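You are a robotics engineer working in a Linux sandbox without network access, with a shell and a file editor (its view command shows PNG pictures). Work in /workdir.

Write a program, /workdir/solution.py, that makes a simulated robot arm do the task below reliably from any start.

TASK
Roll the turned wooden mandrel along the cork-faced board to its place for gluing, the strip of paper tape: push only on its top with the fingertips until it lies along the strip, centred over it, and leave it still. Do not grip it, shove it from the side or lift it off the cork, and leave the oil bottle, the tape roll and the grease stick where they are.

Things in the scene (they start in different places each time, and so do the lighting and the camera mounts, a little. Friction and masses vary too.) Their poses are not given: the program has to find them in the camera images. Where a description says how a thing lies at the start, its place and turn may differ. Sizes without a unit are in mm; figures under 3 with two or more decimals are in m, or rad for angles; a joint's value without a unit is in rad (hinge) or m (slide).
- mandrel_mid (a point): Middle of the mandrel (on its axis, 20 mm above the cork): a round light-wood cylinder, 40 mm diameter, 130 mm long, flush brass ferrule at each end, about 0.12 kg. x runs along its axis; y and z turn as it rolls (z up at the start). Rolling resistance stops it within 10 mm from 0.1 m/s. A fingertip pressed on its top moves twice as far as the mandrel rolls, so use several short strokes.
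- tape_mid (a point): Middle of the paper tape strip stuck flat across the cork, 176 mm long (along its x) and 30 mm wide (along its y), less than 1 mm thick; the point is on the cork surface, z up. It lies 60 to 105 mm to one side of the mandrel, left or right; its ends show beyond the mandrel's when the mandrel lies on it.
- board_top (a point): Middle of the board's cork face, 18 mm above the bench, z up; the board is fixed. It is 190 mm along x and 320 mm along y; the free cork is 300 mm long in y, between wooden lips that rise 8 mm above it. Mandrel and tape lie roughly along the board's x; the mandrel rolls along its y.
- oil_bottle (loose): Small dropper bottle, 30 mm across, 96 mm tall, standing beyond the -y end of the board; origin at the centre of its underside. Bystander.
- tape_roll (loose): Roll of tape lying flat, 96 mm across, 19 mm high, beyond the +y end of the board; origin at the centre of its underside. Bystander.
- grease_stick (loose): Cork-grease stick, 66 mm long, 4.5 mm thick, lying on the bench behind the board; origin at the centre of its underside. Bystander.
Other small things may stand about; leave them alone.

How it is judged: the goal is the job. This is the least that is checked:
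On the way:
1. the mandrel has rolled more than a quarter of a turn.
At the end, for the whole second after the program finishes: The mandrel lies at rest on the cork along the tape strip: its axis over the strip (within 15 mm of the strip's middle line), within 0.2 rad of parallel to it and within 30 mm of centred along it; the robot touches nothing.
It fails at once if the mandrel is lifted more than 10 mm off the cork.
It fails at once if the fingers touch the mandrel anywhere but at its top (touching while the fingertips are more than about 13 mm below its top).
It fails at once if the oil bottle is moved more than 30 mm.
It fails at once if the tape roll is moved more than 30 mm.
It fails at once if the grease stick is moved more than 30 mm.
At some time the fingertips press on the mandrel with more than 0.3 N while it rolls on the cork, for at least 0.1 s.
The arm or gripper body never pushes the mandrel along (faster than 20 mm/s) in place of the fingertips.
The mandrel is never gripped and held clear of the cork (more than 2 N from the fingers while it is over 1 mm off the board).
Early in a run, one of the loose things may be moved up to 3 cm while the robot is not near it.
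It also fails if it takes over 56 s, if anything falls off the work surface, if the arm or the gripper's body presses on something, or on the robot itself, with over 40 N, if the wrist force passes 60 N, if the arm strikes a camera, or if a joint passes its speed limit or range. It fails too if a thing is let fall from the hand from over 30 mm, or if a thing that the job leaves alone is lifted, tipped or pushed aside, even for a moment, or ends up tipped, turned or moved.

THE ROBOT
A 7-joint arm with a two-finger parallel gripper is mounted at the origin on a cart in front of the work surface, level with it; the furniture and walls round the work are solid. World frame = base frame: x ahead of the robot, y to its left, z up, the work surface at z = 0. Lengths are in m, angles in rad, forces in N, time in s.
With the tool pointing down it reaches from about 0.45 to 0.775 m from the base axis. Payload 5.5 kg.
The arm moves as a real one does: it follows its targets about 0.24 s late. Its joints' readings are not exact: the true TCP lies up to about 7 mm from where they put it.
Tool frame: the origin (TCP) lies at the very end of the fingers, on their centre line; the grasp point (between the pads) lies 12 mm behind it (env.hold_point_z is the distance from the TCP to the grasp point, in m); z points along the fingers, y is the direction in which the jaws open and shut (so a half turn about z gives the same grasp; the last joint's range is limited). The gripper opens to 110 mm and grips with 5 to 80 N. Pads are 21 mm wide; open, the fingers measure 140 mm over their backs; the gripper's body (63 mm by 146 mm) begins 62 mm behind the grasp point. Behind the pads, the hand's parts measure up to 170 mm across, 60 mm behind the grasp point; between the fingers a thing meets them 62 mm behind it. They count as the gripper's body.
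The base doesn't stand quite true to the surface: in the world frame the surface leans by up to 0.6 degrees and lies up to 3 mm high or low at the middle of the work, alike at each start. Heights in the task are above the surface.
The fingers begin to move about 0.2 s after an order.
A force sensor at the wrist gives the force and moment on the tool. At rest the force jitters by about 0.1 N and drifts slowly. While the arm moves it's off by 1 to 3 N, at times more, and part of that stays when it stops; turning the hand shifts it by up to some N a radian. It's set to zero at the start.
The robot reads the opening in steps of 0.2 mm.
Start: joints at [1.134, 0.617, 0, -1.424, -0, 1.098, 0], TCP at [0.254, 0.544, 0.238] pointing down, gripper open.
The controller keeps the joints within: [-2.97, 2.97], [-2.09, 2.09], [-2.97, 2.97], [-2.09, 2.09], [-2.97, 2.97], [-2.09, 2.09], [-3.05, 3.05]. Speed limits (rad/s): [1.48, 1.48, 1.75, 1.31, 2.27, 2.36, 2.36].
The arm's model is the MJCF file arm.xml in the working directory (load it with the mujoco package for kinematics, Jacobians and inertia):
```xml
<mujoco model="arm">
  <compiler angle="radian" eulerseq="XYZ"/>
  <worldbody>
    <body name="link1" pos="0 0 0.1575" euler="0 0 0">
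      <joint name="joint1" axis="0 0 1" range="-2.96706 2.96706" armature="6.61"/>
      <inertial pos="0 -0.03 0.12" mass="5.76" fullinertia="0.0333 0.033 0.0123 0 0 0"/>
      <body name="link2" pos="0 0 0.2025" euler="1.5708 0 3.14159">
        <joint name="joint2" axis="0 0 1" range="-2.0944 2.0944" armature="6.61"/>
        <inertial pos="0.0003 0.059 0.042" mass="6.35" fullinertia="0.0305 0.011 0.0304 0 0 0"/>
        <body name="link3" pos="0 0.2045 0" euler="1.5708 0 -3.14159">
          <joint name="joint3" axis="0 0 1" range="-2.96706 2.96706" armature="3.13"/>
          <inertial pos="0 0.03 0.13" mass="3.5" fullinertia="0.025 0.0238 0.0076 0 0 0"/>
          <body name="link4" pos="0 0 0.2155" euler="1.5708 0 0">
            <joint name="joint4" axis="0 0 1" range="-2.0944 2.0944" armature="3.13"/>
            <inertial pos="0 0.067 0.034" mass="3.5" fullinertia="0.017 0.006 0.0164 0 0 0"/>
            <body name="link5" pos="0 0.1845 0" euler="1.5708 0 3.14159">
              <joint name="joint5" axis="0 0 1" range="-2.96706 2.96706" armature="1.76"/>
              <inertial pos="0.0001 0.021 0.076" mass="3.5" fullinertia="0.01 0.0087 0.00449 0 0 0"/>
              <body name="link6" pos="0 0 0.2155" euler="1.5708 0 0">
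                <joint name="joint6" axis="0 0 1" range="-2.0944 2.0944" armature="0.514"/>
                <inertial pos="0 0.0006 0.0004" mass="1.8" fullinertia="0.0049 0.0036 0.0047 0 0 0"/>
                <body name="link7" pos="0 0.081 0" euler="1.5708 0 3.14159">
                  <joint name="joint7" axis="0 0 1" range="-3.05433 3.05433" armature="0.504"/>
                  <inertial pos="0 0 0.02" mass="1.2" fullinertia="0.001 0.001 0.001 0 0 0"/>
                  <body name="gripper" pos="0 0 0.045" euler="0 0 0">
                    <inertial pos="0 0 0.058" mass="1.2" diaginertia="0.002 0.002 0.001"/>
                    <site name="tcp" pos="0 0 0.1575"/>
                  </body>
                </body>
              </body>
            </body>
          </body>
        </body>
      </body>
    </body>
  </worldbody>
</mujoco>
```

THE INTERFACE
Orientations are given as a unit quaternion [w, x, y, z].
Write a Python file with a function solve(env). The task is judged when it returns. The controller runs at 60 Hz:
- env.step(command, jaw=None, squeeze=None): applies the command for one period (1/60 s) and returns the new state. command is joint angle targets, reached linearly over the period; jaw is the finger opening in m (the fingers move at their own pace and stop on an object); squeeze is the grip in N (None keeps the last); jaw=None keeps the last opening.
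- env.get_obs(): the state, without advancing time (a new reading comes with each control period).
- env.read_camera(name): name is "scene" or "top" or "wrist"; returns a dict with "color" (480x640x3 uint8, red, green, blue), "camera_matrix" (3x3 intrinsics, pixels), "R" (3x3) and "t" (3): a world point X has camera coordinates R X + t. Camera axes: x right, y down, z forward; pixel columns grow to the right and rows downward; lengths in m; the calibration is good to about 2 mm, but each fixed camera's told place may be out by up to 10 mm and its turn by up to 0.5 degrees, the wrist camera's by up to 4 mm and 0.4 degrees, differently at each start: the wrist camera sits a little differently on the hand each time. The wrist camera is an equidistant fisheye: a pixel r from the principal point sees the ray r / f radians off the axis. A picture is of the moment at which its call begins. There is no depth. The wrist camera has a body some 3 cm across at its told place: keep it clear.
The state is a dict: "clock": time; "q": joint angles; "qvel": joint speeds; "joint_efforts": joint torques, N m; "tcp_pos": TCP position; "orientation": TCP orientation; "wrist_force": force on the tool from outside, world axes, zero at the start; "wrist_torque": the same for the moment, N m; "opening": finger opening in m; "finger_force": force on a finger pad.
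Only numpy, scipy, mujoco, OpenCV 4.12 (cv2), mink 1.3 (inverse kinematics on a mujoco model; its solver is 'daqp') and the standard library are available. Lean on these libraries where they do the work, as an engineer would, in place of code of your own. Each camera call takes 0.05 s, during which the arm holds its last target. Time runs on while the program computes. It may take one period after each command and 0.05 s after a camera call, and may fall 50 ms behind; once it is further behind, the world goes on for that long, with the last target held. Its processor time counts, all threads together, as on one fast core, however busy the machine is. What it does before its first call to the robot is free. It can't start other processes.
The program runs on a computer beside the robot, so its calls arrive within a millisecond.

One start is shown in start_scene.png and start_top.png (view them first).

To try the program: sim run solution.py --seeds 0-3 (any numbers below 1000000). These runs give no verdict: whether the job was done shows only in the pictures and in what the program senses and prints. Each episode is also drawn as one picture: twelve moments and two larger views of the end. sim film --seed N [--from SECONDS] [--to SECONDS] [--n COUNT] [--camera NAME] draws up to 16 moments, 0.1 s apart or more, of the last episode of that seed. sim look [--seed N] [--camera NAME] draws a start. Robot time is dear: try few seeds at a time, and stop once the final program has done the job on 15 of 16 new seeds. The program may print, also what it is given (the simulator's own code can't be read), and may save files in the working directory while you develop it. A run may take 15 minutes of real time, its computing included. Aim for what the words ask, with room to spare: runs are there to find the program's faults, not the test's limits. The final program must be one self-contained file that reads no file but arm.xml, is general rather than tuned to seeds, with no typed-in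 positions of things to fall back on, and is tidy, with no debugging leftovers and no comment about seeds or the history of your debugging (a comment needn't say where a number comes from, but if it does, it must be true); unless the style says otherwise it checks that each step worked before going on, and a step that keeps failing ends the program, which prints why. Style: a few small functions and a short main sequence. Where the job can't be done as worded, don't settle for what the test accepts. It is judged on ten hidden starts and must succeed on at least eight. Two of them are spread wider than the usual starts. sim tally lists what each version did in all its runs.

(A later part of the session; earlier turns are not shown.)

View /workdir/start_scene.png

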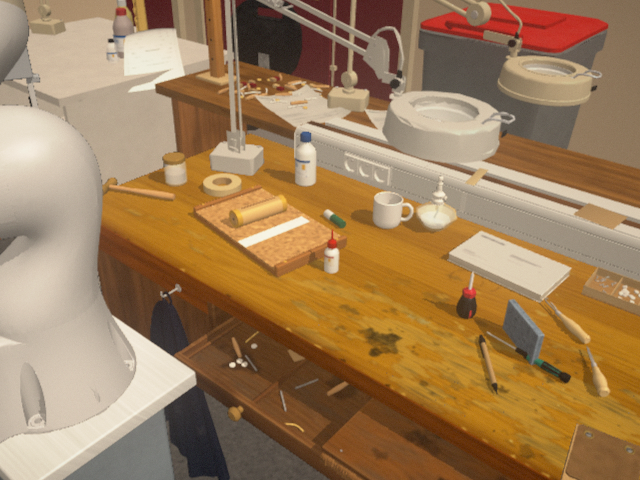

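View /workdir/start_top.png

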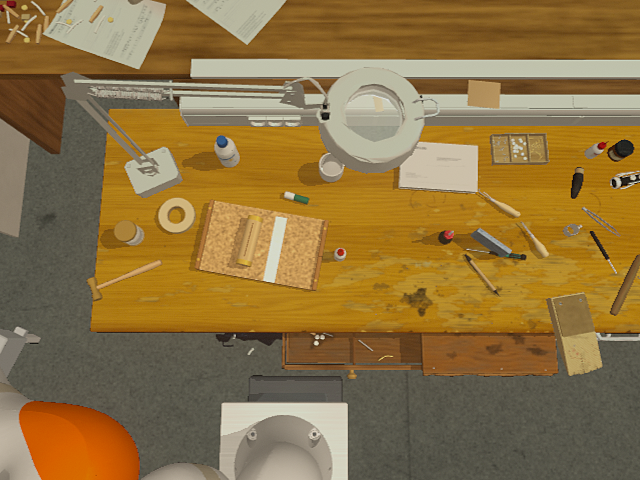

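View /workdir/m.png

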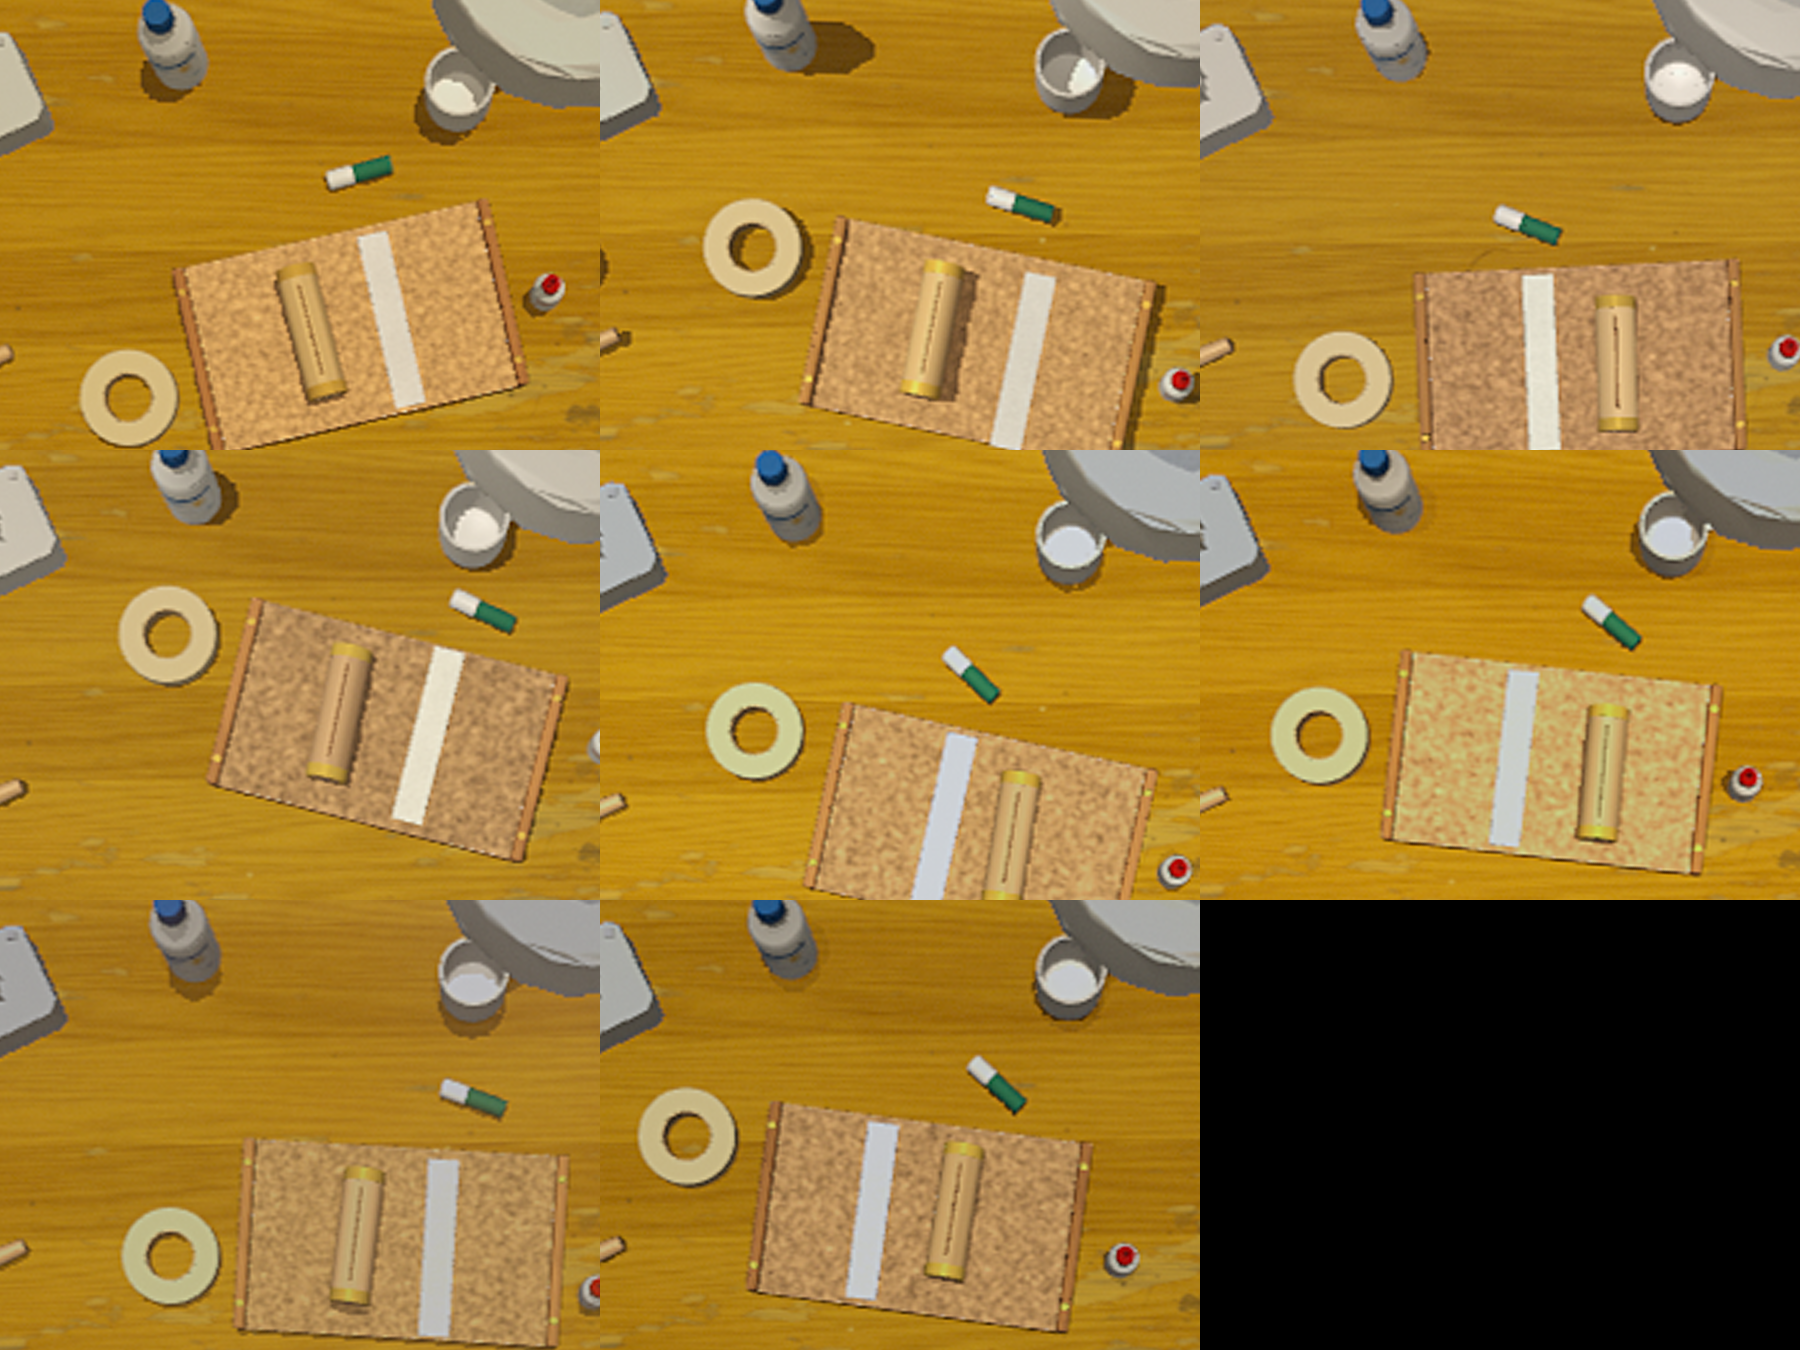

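```bash
cd /workdir; cat > core.py <<'E'
import cv2, mink, mujoco, numpy as np
DT=1/60
class Arm:
    def __init__(s,env):
        s.env=env
        s.model=mujoco.MjModel.from_xml_path('arm.xml')
        s.cfg=mink.Configuration(s.model)
        s.task=mink.FrameTask('tcp','site',1.0,0.5,lm_damping=1e-6)
        s.post=mink.PostureTask(s.model,cost=[0,0,.02,0,0,0,0])
        s.post.set_target(np.zeros(7))
        s.lim=[mink.ConfigurationLimit(s.model)]
        s.obs=env.get_obs(); s.cfg.update(s.obs['q'])
        T=s.cfg.get_transform_frame_to_world('tcp','site')
        y=-T.rotation().as_matrix()[:,1]
        s.pose=np.r_[T.translation(),np.arctan2(y[1],y[0])]
        s.log=[]
    def step(s,pose,jaw=None):
        c,n=np.cos(pose[3]),np.sin(pose[3])
        R=np.array([[n,-c,0],[-c,-n,0],[0,0,-1]])
        s.task.set_target(mink.SE3.from_rotation_and_translation(mink.SO3.from_matrix(R),pose[:3]))
        for _ in range(2):
            s.cfg.integrate_inplace(mink.solve_ik(s.cfg,[s.task,s.post],DT,'daqp',1e-8,limits=s.lim),DT)
        s.pose=np.array(pose); s.obs=s.env.step(s.cfg.q,jaw=jaw)
        o=s.obs; s.log.append(np.r_[o['clock'],pose,o['tcp_pos'],o['wrist_force'],o['wrist_torque'],o['finger_force'],o['opening']])
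    def move(s,pose,T,jaw=None):
        a=s.pose.copy(); n=int(T/DT)
        for u in np.arange(1,n+1)/n:
            s.step(a+(np.array(pose)-a)*u**3*(10-15*u+6*u*u),jaw)
    def wait(s,T): s.move(s.pose,T)
def tape(c):
    X,Y=np.meshgrid(np.arange(.25,.85,.002),np.arange(-.4,.4,.002))
    P=np.stack([X,Y,0*X+.018],-1)@c['R'].T+c['t']
    uv=(P/P[...,2:])@c['camera_matrix'].T
    im=cv2.remap(c['color'],uv[...,0].astype('f'),uv[...,1].astype('f'),cv2.INTER_LINEAR)
    h=cv2.cvtColor(im,cv2.COLOR_RGB2HSV)
    n,l=cv2.connectedComponents(((h[...,1]<65)&(h[...,2]>120)).astype('u1'))
    for i in range(1,n):
        p=np.c_[X[l==i],Y[l==i]]
        if len(p)<500: continue
        w,v=np.linalg.eigh(np.cov(p.T)); d=np.sqrt(12*w)
        if abs(d[0]-.03)<.01 and abs(d[1]-.176)<.02: return p.mean(0),np.arctan(v[1,1]/v[0,1]),d
E
python -c "
from core import *
import glob,pickle
for f in sorted(glob.glob('d/g_*')): print(tape(pickle.load(open(f,'rb'))['top']))"
cat core.py > ex1.py; cat >> ex1.py <<'E'
import pickle,time
def solve(env):
    a=Arm(env); D=[]
    def snap(): D.append(dict({n:env.read_camera(n) for n in("scene","top","wrist")},obs=env.get_obs(),pose=a.pose))
    snap(); p,y,_=tape(D[0]['top'])
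    a.move([.5,.25,.24,y],2,jaw=.06); a.move([*p,.16,y],2);a.wait(.6);snap()
    n=np.array([-np.sin(y),np.cos(y)])
    for off in(.08,0,-.08):
        a.move([*(p+n*off),.085,y],1.2);a.wait(.6);snap()
    a.move([*p,.085,y],1,jaw=0);a.wait(.8);snap()
    pickle.dump((D,np.array(a.log)),open(f'd/e_{p[0]:.3f}.pkl','wb'))
E
sim run ex1.py --seeds 2-4; ls d
```

```text
(array([ 0.53088592, -0.04074272]), np.float64(0.22252681302582927), array([0.02908333, 0.17499831]))
(array([ 0.48867065, -0.07257954]), np.float64(-0.20599242352950503), array([0.03032111, 0.17704121]))
(array([0.48716387, 0.00936926]), np.float64(0.04286769143347862), array([0.0311518 , 0.17670692]))
(array([ 0.56508756, -0.07787344]), np.float64(-0.24936884340683568), array([0.0307981 , 0.17652276]))
(array([0.48022367, 0.00665224]), np.float64(-0.21556234267279206), array([0.03156096, 0.17557278]))
(array([0.54229949, 0.03656684]), np.float64(-0.11437902479422755), array([0.03110584, 0.17641404]))
(array([ 0.50259812, -0.08829689]), np.float64(-0.05793771444971995), array([0.03131177, 0.17722565]))
(array([0.53975732, 0.07837259]), np.float64(-0.13188861279552874), array([0.03165794, 0.17725606]))
seed 2: ran (14.0 s)
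  peaks (forces smoothed over 0.04 s; joint_speed as a share of its limit): {'wrist_N': 1.2, 'joint_speed': 0.42}
seed 3: ran (14.0 s)
  peaks (forces smoothed over 0.04 s; joint_speed as a share of its limit): {'wrist_N': 1.2, 'joint_speed': 0.44}
seed 4: ran (14.0 s)
  peaks (forces smoothed over 0.04 s; joint_speed as a share of its limit): {'wrist_N': 1.2, 'joint_speed': 0.42}
seed 2 drawn, picture: /workdir/pics/film_11_2.png
seed 3 drawn, picture: /workdir/pics/film_11_3.png
seed 4 drawn, picture: /workdir/pics/film_11_4.png
3 run
e_0.480.pkl
e_0.487.pkl
e_0.489.pkl
g_1799216370236717487.pkl
g_1799216370288308614.pkl
g_1799216370414215326.pkl
g_1799216371992244962.pkl
g_1799216379748373600.pkl
g_1799216379921821549.pkl
g_1799216380568189531.pkl
g_1799216383080566121.pkl
```

```bash
cd /workdir; python -c "
import cv2,numpy as np,pickle,glob
Ds=[pickle.load(open(f,'rb'))[0] for f in sorted(glob.glob('d/e_*'))]
r=[np.hstack([Ds[k][i]['wrist']['color'] for i in idx]) for k,idx in ((0,(1,2,3)),(1,(1,4,5)),(2,(2,3,4)))]
cv2.imwrite('m.png',np.vstack(r)[...,::-1])
for d in Ds[0]: print(d['pose'],d['obs']['tcp_pos'],d['obs']['wrist_force'],d['obs']['q'])"
```

View /workdir/m.png

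View /workdir/pics/film_11_2.png

```text
[ 0.25382471  0.54370283  0.23750902 -0.43674886] [0.25383169 0.5437028  0.237528  ] [ 0.11124373 -0.04400175  0.15362507] [ 1.13403219e+00  6.17278414e-01 -2.00224040e-05 -1.42438655e+00
 -2.30913295e-06  1.09829565e+00  2.19831564e-07]
[ 0.48022367  0.00665224  0.16       -0.21556234] [0.48020782 0.00666374 0.15999641] [ 0.36189343 -0.11738027 -0.24414063] [ 1.39063842e-02  4.97085389e-01 -2.26302550e-05 -1.86916850e+00
 -1.47870039e-05  7.75383762e-01 -1.34132460e+00]
[ 0.49733541  0.08480074  0.085      -0.21556234] [0.49731202 0.08477237 0.08502845] [ 0.08102181 -0.11496552  0.17360597] [ 1.68817150e-01  6.76779224e-01  1.65724856e-05 -1.81674696e+00
  7.56922199e-06  6.48111588e-01 -1.18640088e+00]
[ 0.48022367  0.00665224  0.085      -0.21556234] [0.48021283 0.0066901  0.08498888] [ 0.47000645  0.23142084 -0.007852  ] [ 1.39062355e-02  6.41528023e-01  2.61293016e-05 -1.89071289e+00
 -1.62840662e-05  6.09392383e-01 -1.34131212e+00]
[ 0.46311192 -0.07149626  0.085      -0.21556234] [ 0.46311578 -0.07147595  0.08500326] [ 0.06440045  0.21310679 -0.08338322] [-1.53118717e-01  6.24861810e-01 -5.18292272e-06 -1.92564849e+00
 -1.24365638e-05  5.91078094e-01 -1.50833269e+00]
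[ 0.48022367  0.00665224  0.085      -0.21556234] [0.48021887 0.00663893 0.08500683] [ 0.07514492 -0.12721221  0.31111333] [ 1.38289494e-02  6.41480658e-01 -2.03406655e-06 -1.89073385e+00
 -7.97653564e-06  6.09374331e-01 -1.34139271e+00]
```

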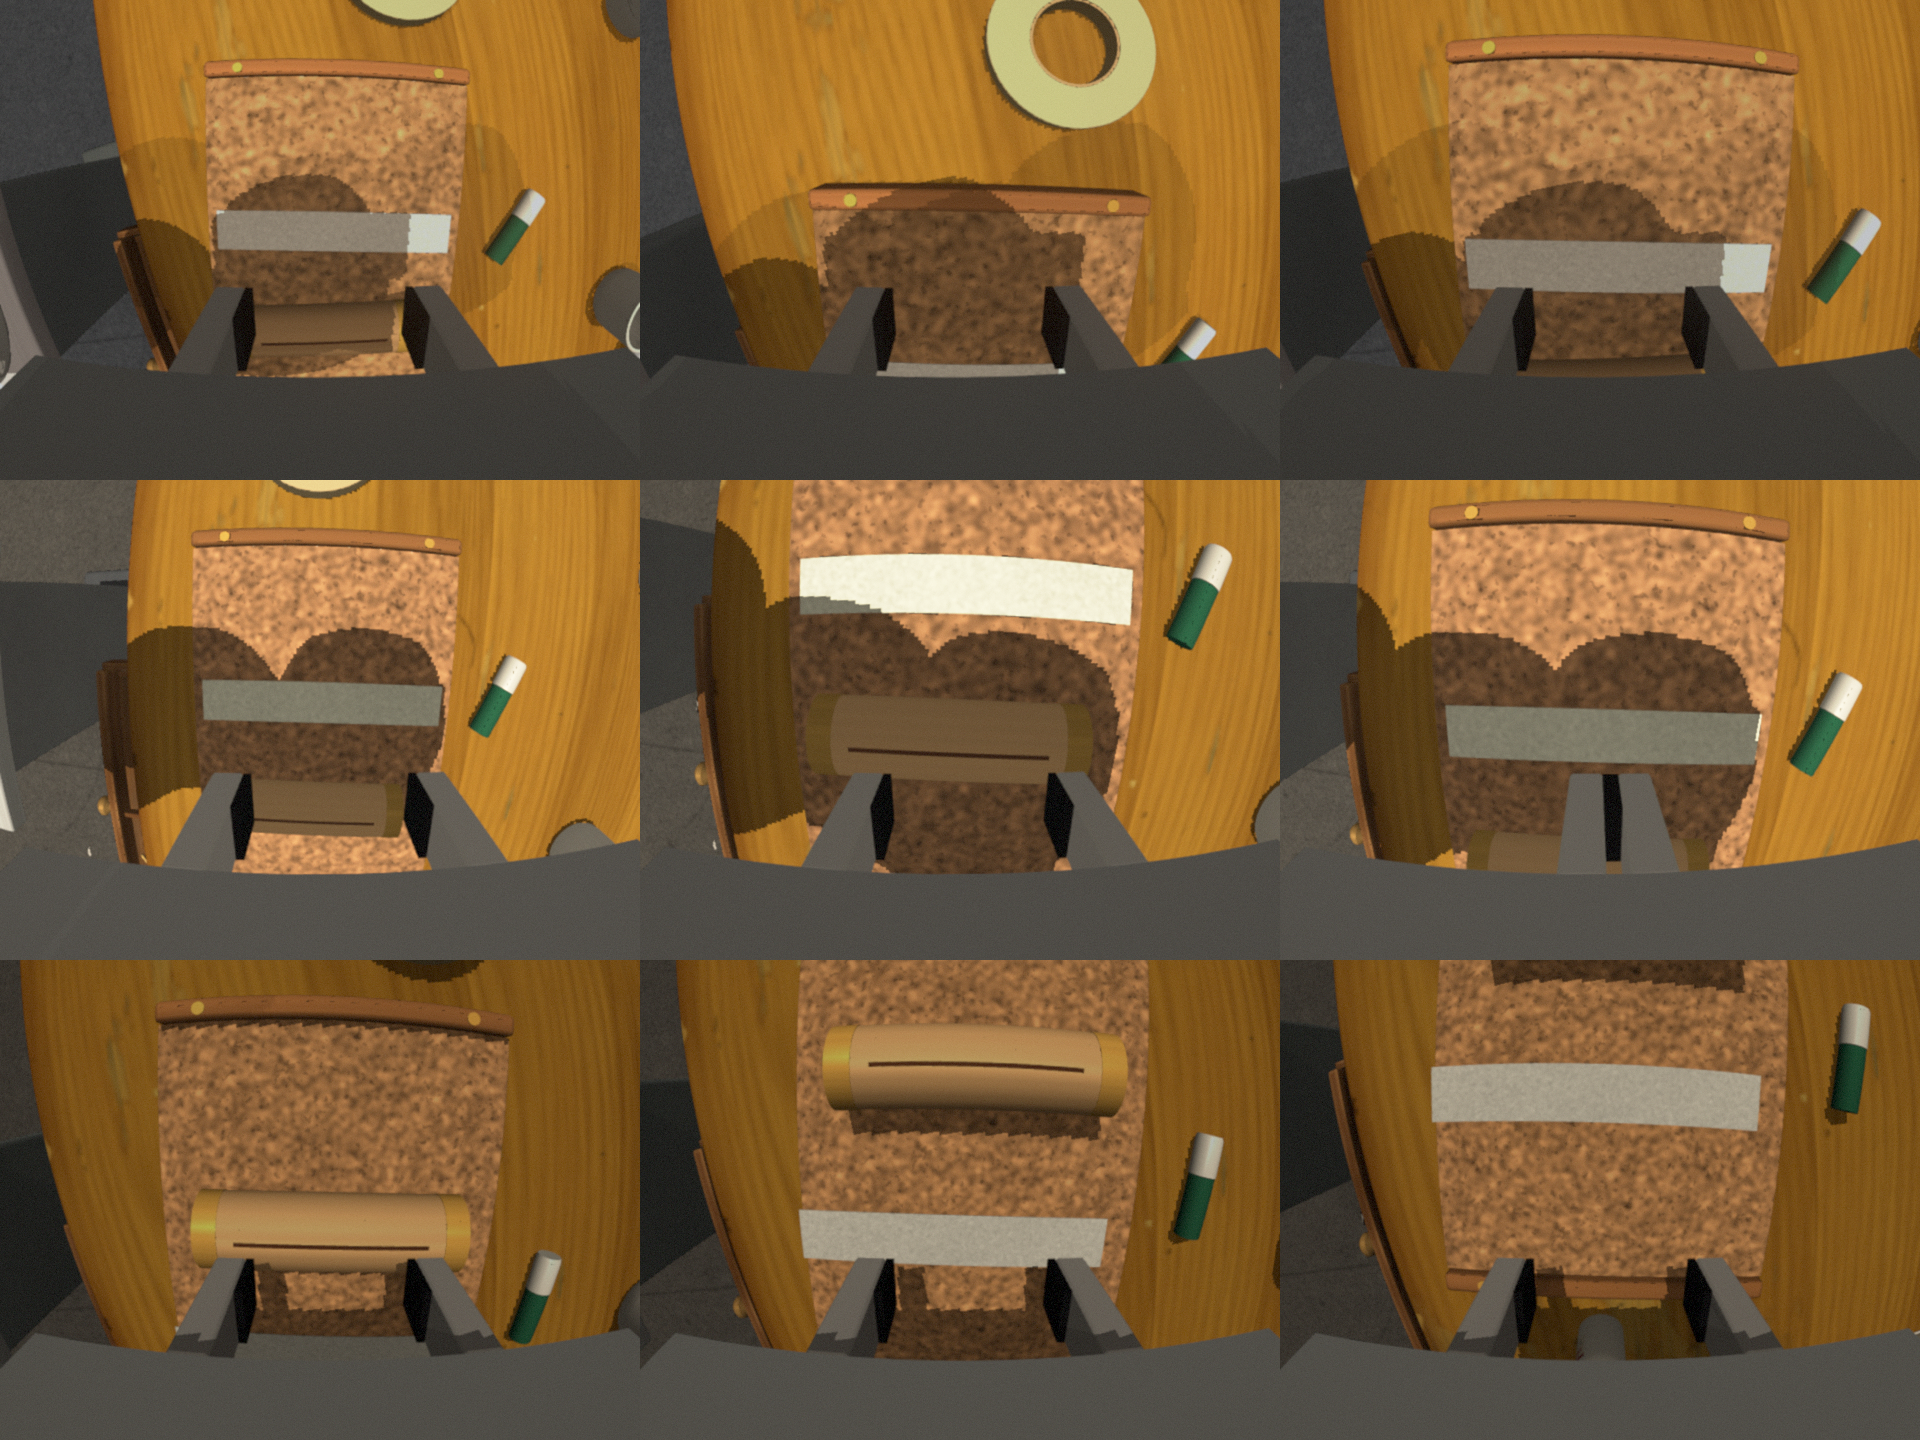

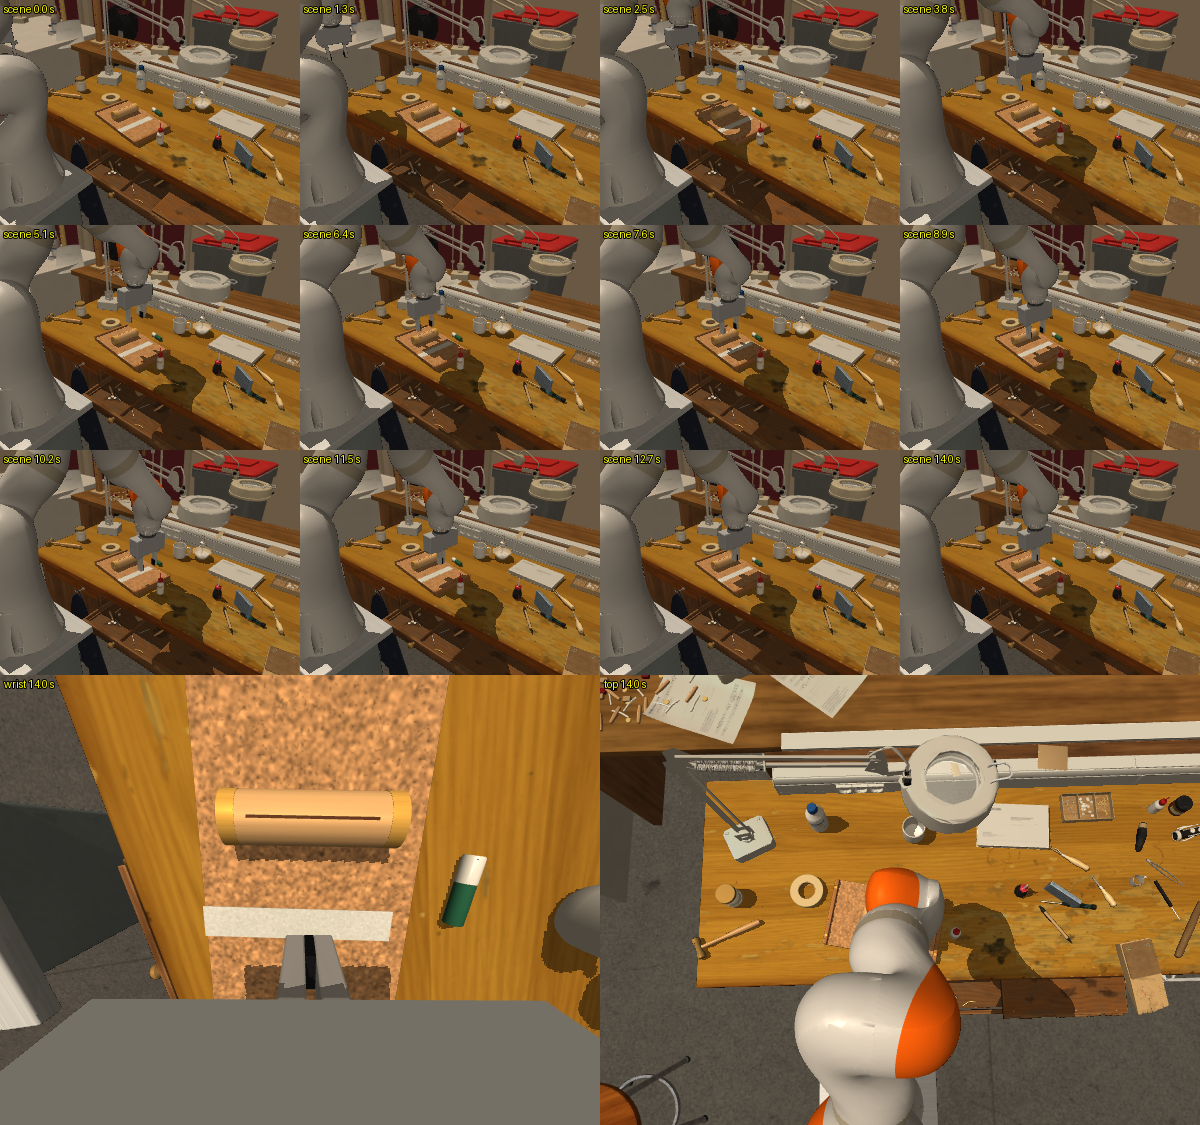

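```bash
cd /workdir; python -c "
import cv2,numpy as np,pickle,glob
Ds=[pickle.load(open(f,'rb'))[0] for f in sorted(glob.glob('d/e_*'))]
ims=[Ds[0][1]['wrist'],Ds[1][4]['wrist'],Ds[2][2]['wrist']]
ims=[c['color'] for c in ims]+[cv2.resize(Ds[0][0]['top']['color'][180:340,190:403],(640,480),interpolation=cv2.INTER_CUBIC)]
rows=[]
for im in ims:
    f=cv2.GaussianBlur(im.astype('f'),(0,0),1)+2
    r,g,b=f.transpose(2,0,1)
    a=(g-b)/(r+g+b); h=(g-b)/(r)
    hue=cv2.cvtColor(f/257,cv2.COLOR_RGB2HSV)[...,0]
    cm=lambda v,lo,hi:cv2.applyColorMap(np.clip((v-lo)/(hi-lo)*255,0,255).astype('u1'),cv2.COLORMAP_TURBO)
    rows.append(np.hstack([im[...,::-1],cm(h,0,.7),cm(hue,15,60)]))
cv2.imwrite('m.png',np.vstack(rows))
cv2.imwrite('m2.png',np.vstack([cv2.resize(Ds[k][i]['wrist']['color'][260:400,170:490,::-1],None,fx=4,fy=4,interpolation=cv2.INTER_CUBIC) for k,i in((0,2),(2,3),(1,5))]))"
```

View /workdir/m.png

View /workdir/m2.png

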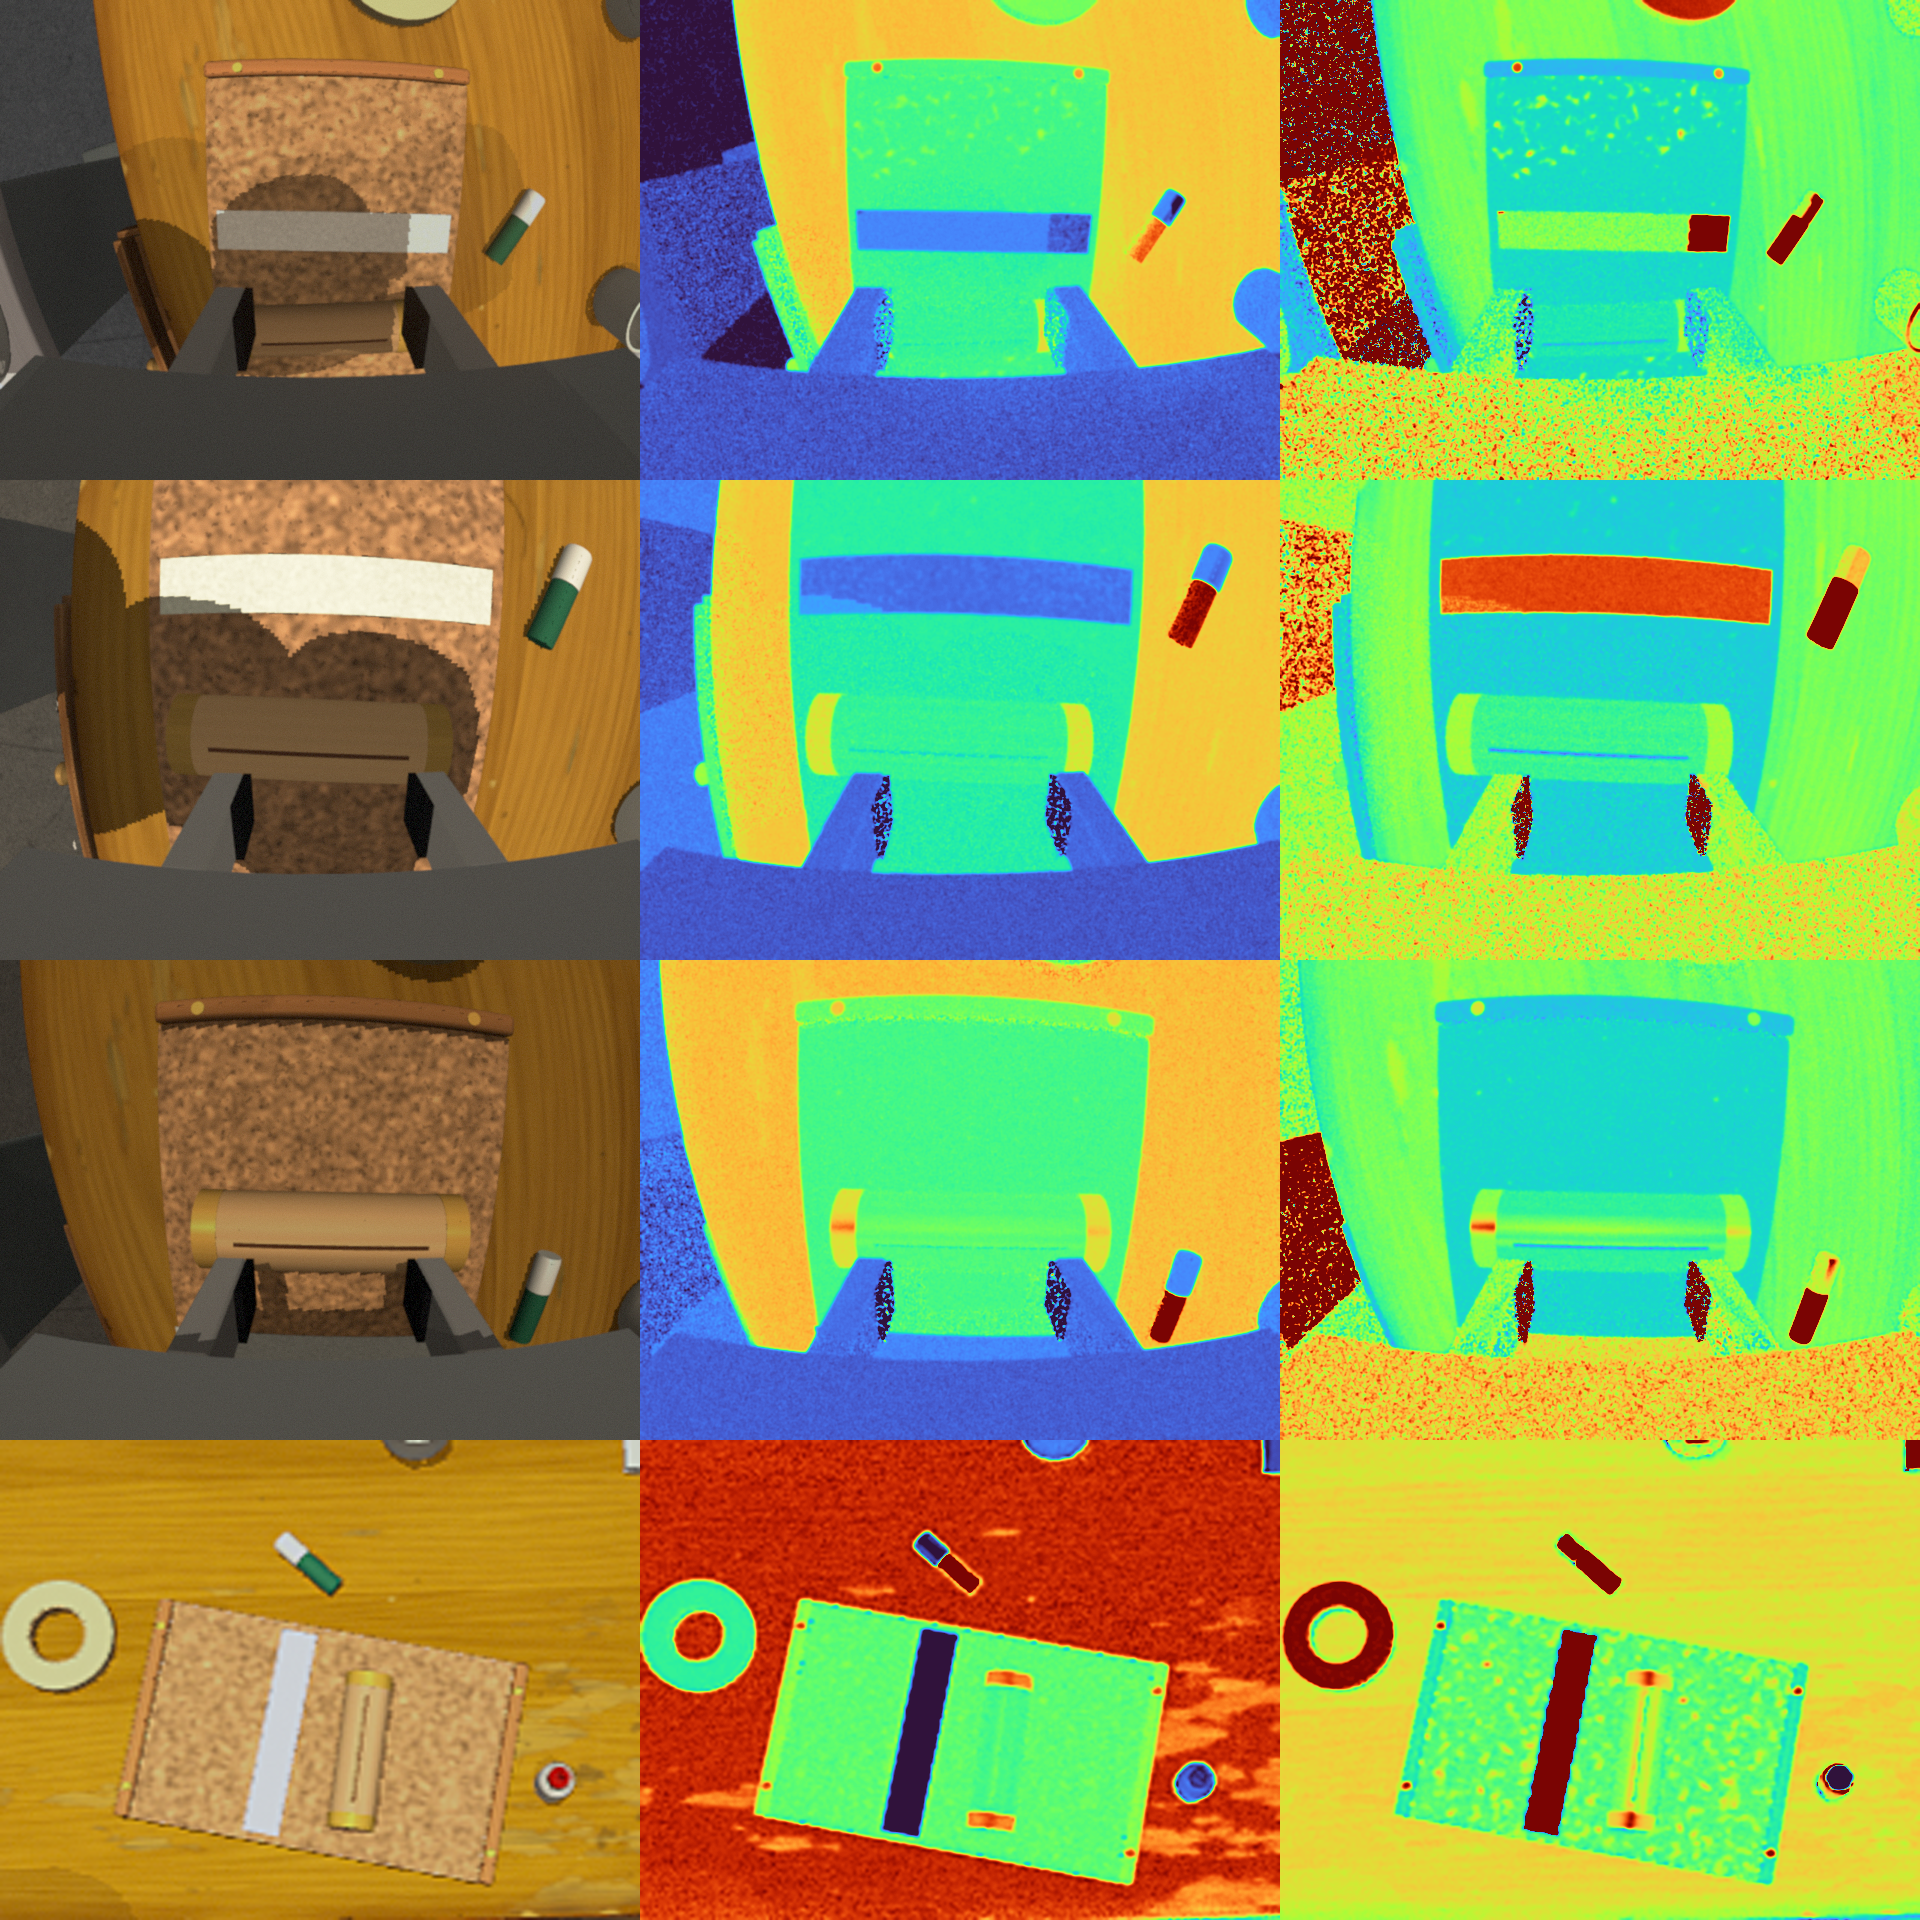

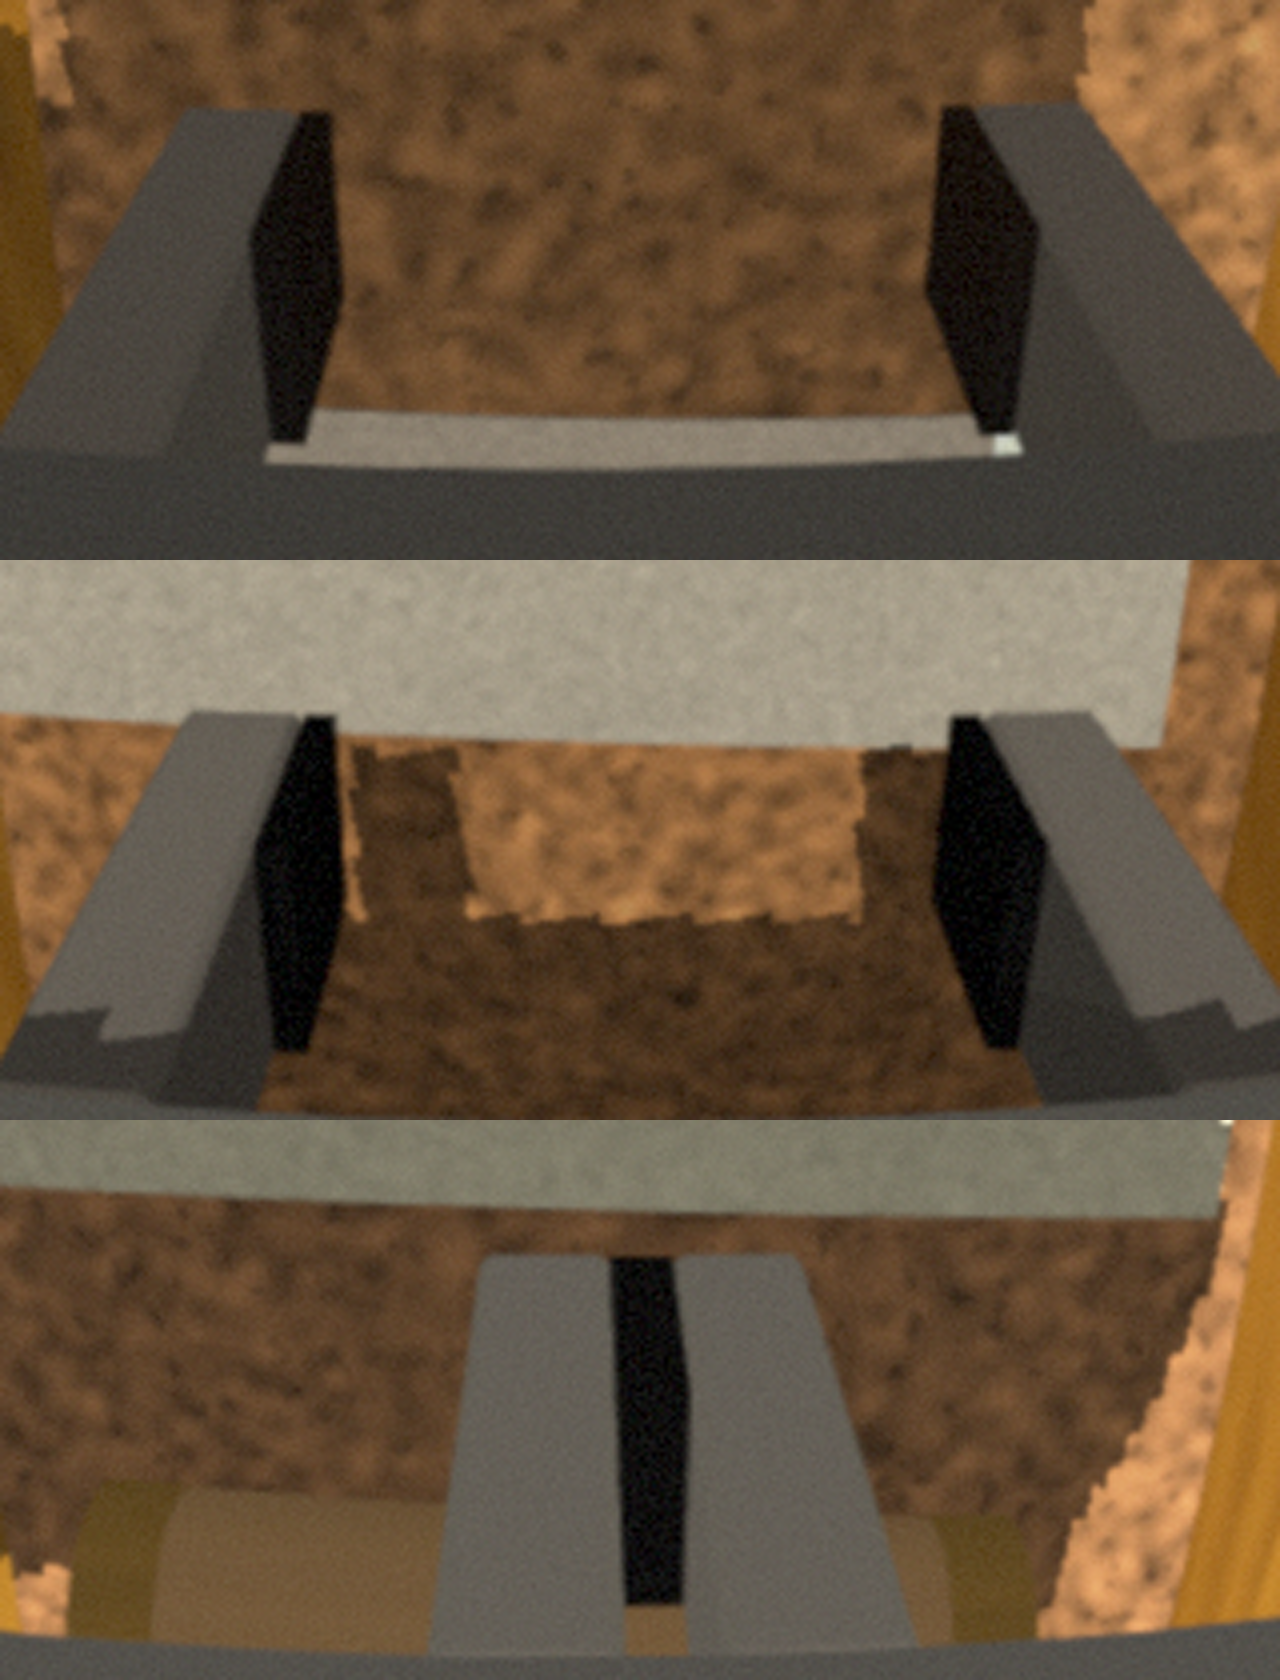

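```bash
cd /workdir; cat > vis.py <<'E'
import cv2
import mink
import mujoco
import numpy as np
from scipy.ndimage import map_coordinates
from scipy.optimize import minimize
from scipy.spatial.transform import Rotation

DT = 1 / 60
CORK_Z = 0.018
RADIUS, LENGTH, FERRULE = 0.020, 0.130, 0.012
STRIP_LENGTH, STRIP_WIDTH = 0.176, 0.030
PAD_WIDTH = 0.021


class Failure(Exception):
    """A step that did not work; the message says why."""


# Poses are arrays [x, y, z, yaw], with the yaw that of the thing's long axis.

def axes(yaw):
    """Columns: along the long axis, across it (the rolling direction), up."""
    return Rotation.from_rotvec([0, 0, yaw]).as_matrix()


def shifted(pose, along=0.0, across=0.0, up=0.0, turn=0.0):
    return pose + np.r_[axes(pose[3]) @ [along, across, up], turn]


def relative(pose, frame):
    """The pose as [along, across, up, turn] in the given frame."""
    return np.r_[(pose - frame)[:3] @ axes(frame[3]), pose[3] - frame[3]]


# ---------------------------------------------------------------- vision

class View:
    """One calibrated picture. `mount_error` is how far it shows things out of place."""

    def __init__(self, env, name, mount_error=np.zeros(3)):
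        shot = env.read_camera(name)
        self.fisheye = name == "wrist"
        self.K, self.R = shot["camera_matrix"], shot["R"]
        self.eye = -self.R.T @ shot["t"] - self.R.T @ mount_error
        self.rgb = cv2.GaussianBlur(shot["color"].astype(np.float32), (0, 0), 0.8)
        red, green, blue = cv2.split(self.rgb)
        # High on brass, middling on cork and wood, low on paper, in light or shadow.
        self.yellow = (green - blue) / (red + 5)
        self.dark = 1 - np.minimum(red, 40) / 40

    def sample(self, image, points):
        x, y, z = np.moveaxis((points - self.eye) @ self.R.T, -1, 0)
        r = np.hypot(x, y) + 1e-9
        scale = np.arctan2(r, z) / r if self.fisheye else 1 / z
        rows, cols = self.K[1, 1] * y * scale + self.K[1, 2], self.K[0, 0] * x * scale + self.K[0, 2]
        return map_coordinates(image, [rows, cols], order=1, mode="nearest")


def edge(start, end, inward, count):
    """Points along a straight edge, each with the direction into the shape."""
    return np.c_[np.linspace(start, end, count), np.tile(inward, (count, 1))]


def strip_outline():
    x, y = STRIP_LENGTH / 2, STRIP_WIDTH / 2
    return np.vstack([e for s in (1, -1) for e in (
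        edge([-0.9 * x, s * y, 0], [0.9 * x, s * y, 0], [0, -s, 0], 16),
        edge([s * x, -0.7 * y, 0], [s * x, 0.7 * y, 0], [-s, 0, 0], 8))])


def ferrule_outline(eye):
    """Outline of both ferrules as seen from `eye`, given in the mandrel's frame."""
    facing, half = np.arctan2(eye[1], eye[2]), np.arccos(RADIUS / np.hypot(eye[1], eye[2]))
    edges = []
    for s in (1, -1):
        outer, inner = np.array([s * LENGTH / 2, 0, 0]), np.array([s * (LENGTH / 2 - FERRULE), 0, 0])
        for angle in facing + np.arcsin(np.linspace(-0.8, 0.8, 8)):
            rim = RADIUS * np.array([0, np.sin(angle), np.cos(angle)])
            edges += [np.r_[outer + rim, -s, 0, 0], np.r_[inner + rim, s, 0, 0]]
        for angle in (facing - half, facing + half):
            out = np.array([0, np.sin(angle), np.cos(angle)])
            edges.append(edge(inner + RADIUS * out, outer + RADIUS * out, -out, 8)[1:-1])
    return np.vstack(edges)


def pad_outline(opening):
    """Edges of the two pads that stand against the background, in the hand's frame."""
    x, y = opening / 2, PAD_WIDTH / 2
    return np.vstack([e for s in (1, -1) for e in (
        edge([s * x, -0.8 * y, 0], [s * x, 0.8 * y, 0], [s, 0, 0], 8),
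        edge([s * (x + 0.001), y, 0], [s * (x + 0.002), y, 0], [0, -1, 0], 4),
        edge([s * x, -y, 0.004], [s * x, -y, 0.018], [0, 1, 0], 4))])


def fit_outline(view, image, outline, guess, span, band, cap):
    """Pose, within `span` of `guess`, at which `image` steps up most into the outline.

    Each edge point's step counts for `cap` at most; the score is the mean share of that.
    """
    def score(offsets, band):
        turned = Rotation.from_rotvec(np.outer(guess[3] + offsets[:, 3], [0, 0, 1])).as_matrix()
        origins = guess[:3] + offsets[:, :3] @ axes(guess[3]).T
        inside, outside = (
            view.sample(image, (outline[:, :3] + side * outline[:, 3:]) @ turned.transpose(0, 2, 1)
                        + origins[:, None]) for side in (band, -band))
        return np.tanh((inside - outside) / cap).mean(axis=1)

    unit = band * np.array([1, 1, 3, 20])
    steps = [np.arange(-(n // u), n // u + 1) * u for n, u in zip(span, unit)]
    grid = np.stack(np.meshgrid(*steps), axis=-1).reshape(-1, 4)
    best = grid[score(grid, band).argmax()]
    free = np.diag(unit)[np.array(span) > 0]
    for width in (band, band / 2 if view.fisheye else band * .7):
        found = minimize(lambda p: -score((best + p @ free)[None], width)[0], np.zeros(len(free)),
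                         method="Nelder-Mead",
                         options={"initial_simplex": np.eye(len(free) + 1, len(free), -1) * 0.5,
                                  "xatol": 0.03, "fatol": 1e-3})
        best = best + found.x @ free
    return shifted(guess, *best), -found.fun


def spot_strip(view):
    """Rough pose of the strip: the pale patch of its size at cork height."""
    cell = 0.002
    x, y = np.meshgrid(np.arange(0.25, 0.9, cell), np.arange(-0.5, 0.5, cell))
    plane = np.dstack([x, y, np.full_like(x, CORK_Z)])
    yellow = view.sample(view.yellow, plane)
    for limit in (0.18, 0.12, 0.24):
        _, labels, stats, _ = cv2.connectedComponentsWithStats((yellow < limit).astype(np.uint8))
        area = stats[:, cv2.CC_STAT_AREA] * cell ** 2 / (STRIP_LENGTH * STRIP_WIDTH)
        for label in np.flatnonzero(abs(area - 1) < 0.35):
            points = plane[labels == label]
            spread, directions = np.linalg.eigh(np.cov(points[:, :2].T))
            width, length = np.sqrt(12 * spread)
            if abs(width - STRIP_WIDTH) < 0.008 and abs(length - STRIP_LENGTH) < 0.02:
                return np.r_[points.mean(axis=0), np.arctan(directions[1, 1] / directions[0, 1])]
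    raise Failure("the paper strip is not in the top camera's picture")
E
cat > tv.py <<'E'
from vis import *
import glob,pickle,time
np.set_printoptions(precision=4,suppress=True)
class E:
    def __init__(s,d): s.d=d
    def read_camera(s,n): return s.d[n]
def fm(v,g,span,band):
    return fit_outline(v,v.yellow,ferrule_outline(relative(np.r_[v.eye,0],g)),g,span,band,.08)
def top(d):
    t=time.process_time();v=View(E(d),'top');s=spot_strip(v)
    m,sc=fm(v,shifted(s,up=RADIUS),[.04,.15,0,.2],.004)
    print('top',s,relative(m,s),round(sc,2),round(time.process_time()-t,2)); return s,m
for f in sorted(glob.glob('d/g_*')): top(pickle.load(open(f,'rb')))
for f in sorted(glob.glob('d/e_*')):
    D=pickle.load(open(f,'rb'))[0]; s,m=top(D[0])
    for d in D[:5]:
        t=time.process_time();v=View(E(d),'wrist');o=d['obs']
        h=np.r_[o['tcp_pos'],d['pose'][3]]
        p,sc=fit_outline(v,v.dark,pad_outline(o['opening']),h,[.006,.006,.006,.01],.0012,.5)
        print('  pad',relative(p,h),round(sc,2),o['opening'],round(time.process_time()-t,2))
        v=View(E(d),'wrist',v.R@(p-h)[:3]);t=time.process_time()
        a,sc=fit_outline(v,-v.yellow,strip_outline(),s,[.03,.03,.008,.03],.003,.12)
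        b,sc2=fm(v,m,[.03,.03,.008,.05],.003)
        print('     strip',a,round(sc,2),'mand',b,round(sc2,2),round(time.process_time()-t,2))
E
OMP_NUM_THREADS=1 python tv.py
```

```text
top [ 0.5309 -0.0407  0.018   0.2246] [0.0017 0.0795 0.02   0.0324] 0.86 0.37
top [ 0.4896 -0.0726  0.018  -0.2057] [0.0083 0.0935 0.02   0.0087] 0.92 0.23
top [0.487  0.0093 0.018  0.0451] [-0.0066 -0.0752  0.02   -0.0187] 0.94 0.21
top [ 0.5647 -0.0777  0.018  -0.2485] [-0.0041  0.0898  0.02    0.0415] 0.93 0.29
top [ 0.4802  0.0067  0.018  -0.2169] [-0.0062 -0.0701  0.02    0.0543] 0.97 0.31
top [ 0.5424  0.0367  0.018  -0.1121] [-0.0089 -0.0908  0.02    0.0263] 0.94 0.3
top [ 0.5022 -0.0883  0.018  -0.0588] [ 0.0038  0.0816  0.02   -0.0618] 0.87 0.24
top [ 0.54    0.0784  0.018  -0.13  ] [ 0.0056 -0.0825  0.02   -0.0313] 0.95 0.3
top [ 0.4802  0.0067  0.018  -0.2169] [-0.0062 -0.0701  0.02    0.0543] 0.97 0.38
  pad [ 0.0013  0.0021 -0.0022  0.0091] 0.38 0.11056400000000001 0.08
     strip [ 0.4776  0.0244  0.0208 -0.2286] 0.02 mand [ 0.4324 -0.0379  0.0534 -0.4214] 0.04 0.35
  pad [ 0.0013  0.0023 -0.0005  0.0048] 0.53 0.059924000000000005 0.07
     strip [ 0.4875 -0.0006  0.0175 -0.2335] 0.83 mand [ 0.464  -0.0705  0.038  -0.1219] 0.35 0.11
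  pad [ 0.0011  0.0019 -0.0009  0.0059] 0.64 0.059924000000000005 0.07
     strip [ 0.5068 -0.0023  0.0193 -0.2259] 0.22 mand [ 0.4418 -0.0695  0.0424 -0.1973] 0.09 0.19
  pad [ 0.0011  0.0018 -0.0011  0.0079] 0.61 0.059924000000000005 0.1
     strip [ 0.4875 -0.0008  0.0175 -0.2331] 0.77 mand [ 0.448  -0.0322  0.0368 -0.1328] 0.3 0.18
  pad [ 0.0011  0.002  -0.0008  0.0095] 0.64 0.059924000000000005 0.08
     strip [ 0.4886 -0.0016  0.0172 -0.2316] 0.94 mand [ 0.466  -0.0676  0.0371 -0.1803] 0.8 0.14
top [0.487  0.0093 0.018  0.0451] [-0.0066 -0.0752  0.02   -0.0187] 0.94 0.29
  pad [0.0013 0.0013 0.0028 0.0007] 0.68 0.11056400000000001 0.11
     strip [ 0.4822 -0.0122  0.0188 -0.0384] 0.03 mand [ 0.464  -0.1066  0.0214 -0.0861] 0.02 0.24
  pad [0.0011 0.0018 0.0037 0.0081] 0.76 0.059924000000000005 0.08
     strip [0.4894 0.0146 0.0276 0.0134] 0.68 mand [ 0.4807 -0.0645  0.0397  0.0527] 0.57 0.19
  pad [0.0012 0.0016 0.0036 0.0049] 0.76 0.059924000000000005 0.07
     strip [0.4798 0.0278 0.0193 0.0318] 0.22 mand [ 0.4684 -0.0865  0.0431 -0.0007] 0.08 0.14
  pad [0.0012 0.0015 0.0036 0.0036] 0.79 0.059924000000000005 0.07
     strip [0.486  0.0163 0.0302 0.0144] 0.72 mand [ 0.4579 -0.0396  0.0368  0.0372] 0.31 0.15
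  pad [0.0012 0.0013 0.0029 0.0049] 0.81 0.059924000000000005 0.11
     strip [0.4877 0.012  0.0175 0.0137] 0.83 mand [ 0.4814 -0.0607  0.0376  0.0484] 0.79 0.15
top [ 0.4896 -0.0726  0.018  -0.2057] [0.0083 0.0935 0.02   0.0087] 0.92 0.26
  pad [ 0.0019 -0.0021  0.0005 -0.0053] 0.75 0.11056400000000001 0.07
     strip [ 0.5016 -0.1069  0.0167 -0.1704] 0.01 mand [ 0.5116  0.0321  0.0361 -0.1974] 0.02 0.19
  pad [ 0.0016 -0.0019  0.0012 -0.006 ] 0.85 0.059924000000000005 0.1
     strip [ 0.4798 -0.0786  0.0196 -0.2357] 0.85 mand [ 0.5096  0.0089  0.0386 -0.2229] 0.91 0.14
  pad [ 0.0016 -0.0021  0.001   0.0017] 0.87 0.059924000000000005 0.09
     strip [ 0.5149 -0.0856  0.0195 -0.2274] 0.25 mand [ 0.5077  0.0105  0.0387 -0.2307] 0.81 0.15
  pad [ 0.0016 -0.0021  0.001   0.0025] 0.86 0.059924000000000005 0.06
     strip [ 0.4799 -0.0792  0.0186 -0.2328] 0.81 mand [ 0.509   0.0085  0.0393 -0.2235] 0.9 0.15
  pad [ 0.0017 -0.0024  0.0003 -0.0027] 0.87 0.059924000000000005 0.1
     strip [ 0.4808 -0.0795  0.0194 -0.2331] 0.89 mand [ 0.5329 -0.0093  0.0336 -0.1843] 0.19 0.13
```

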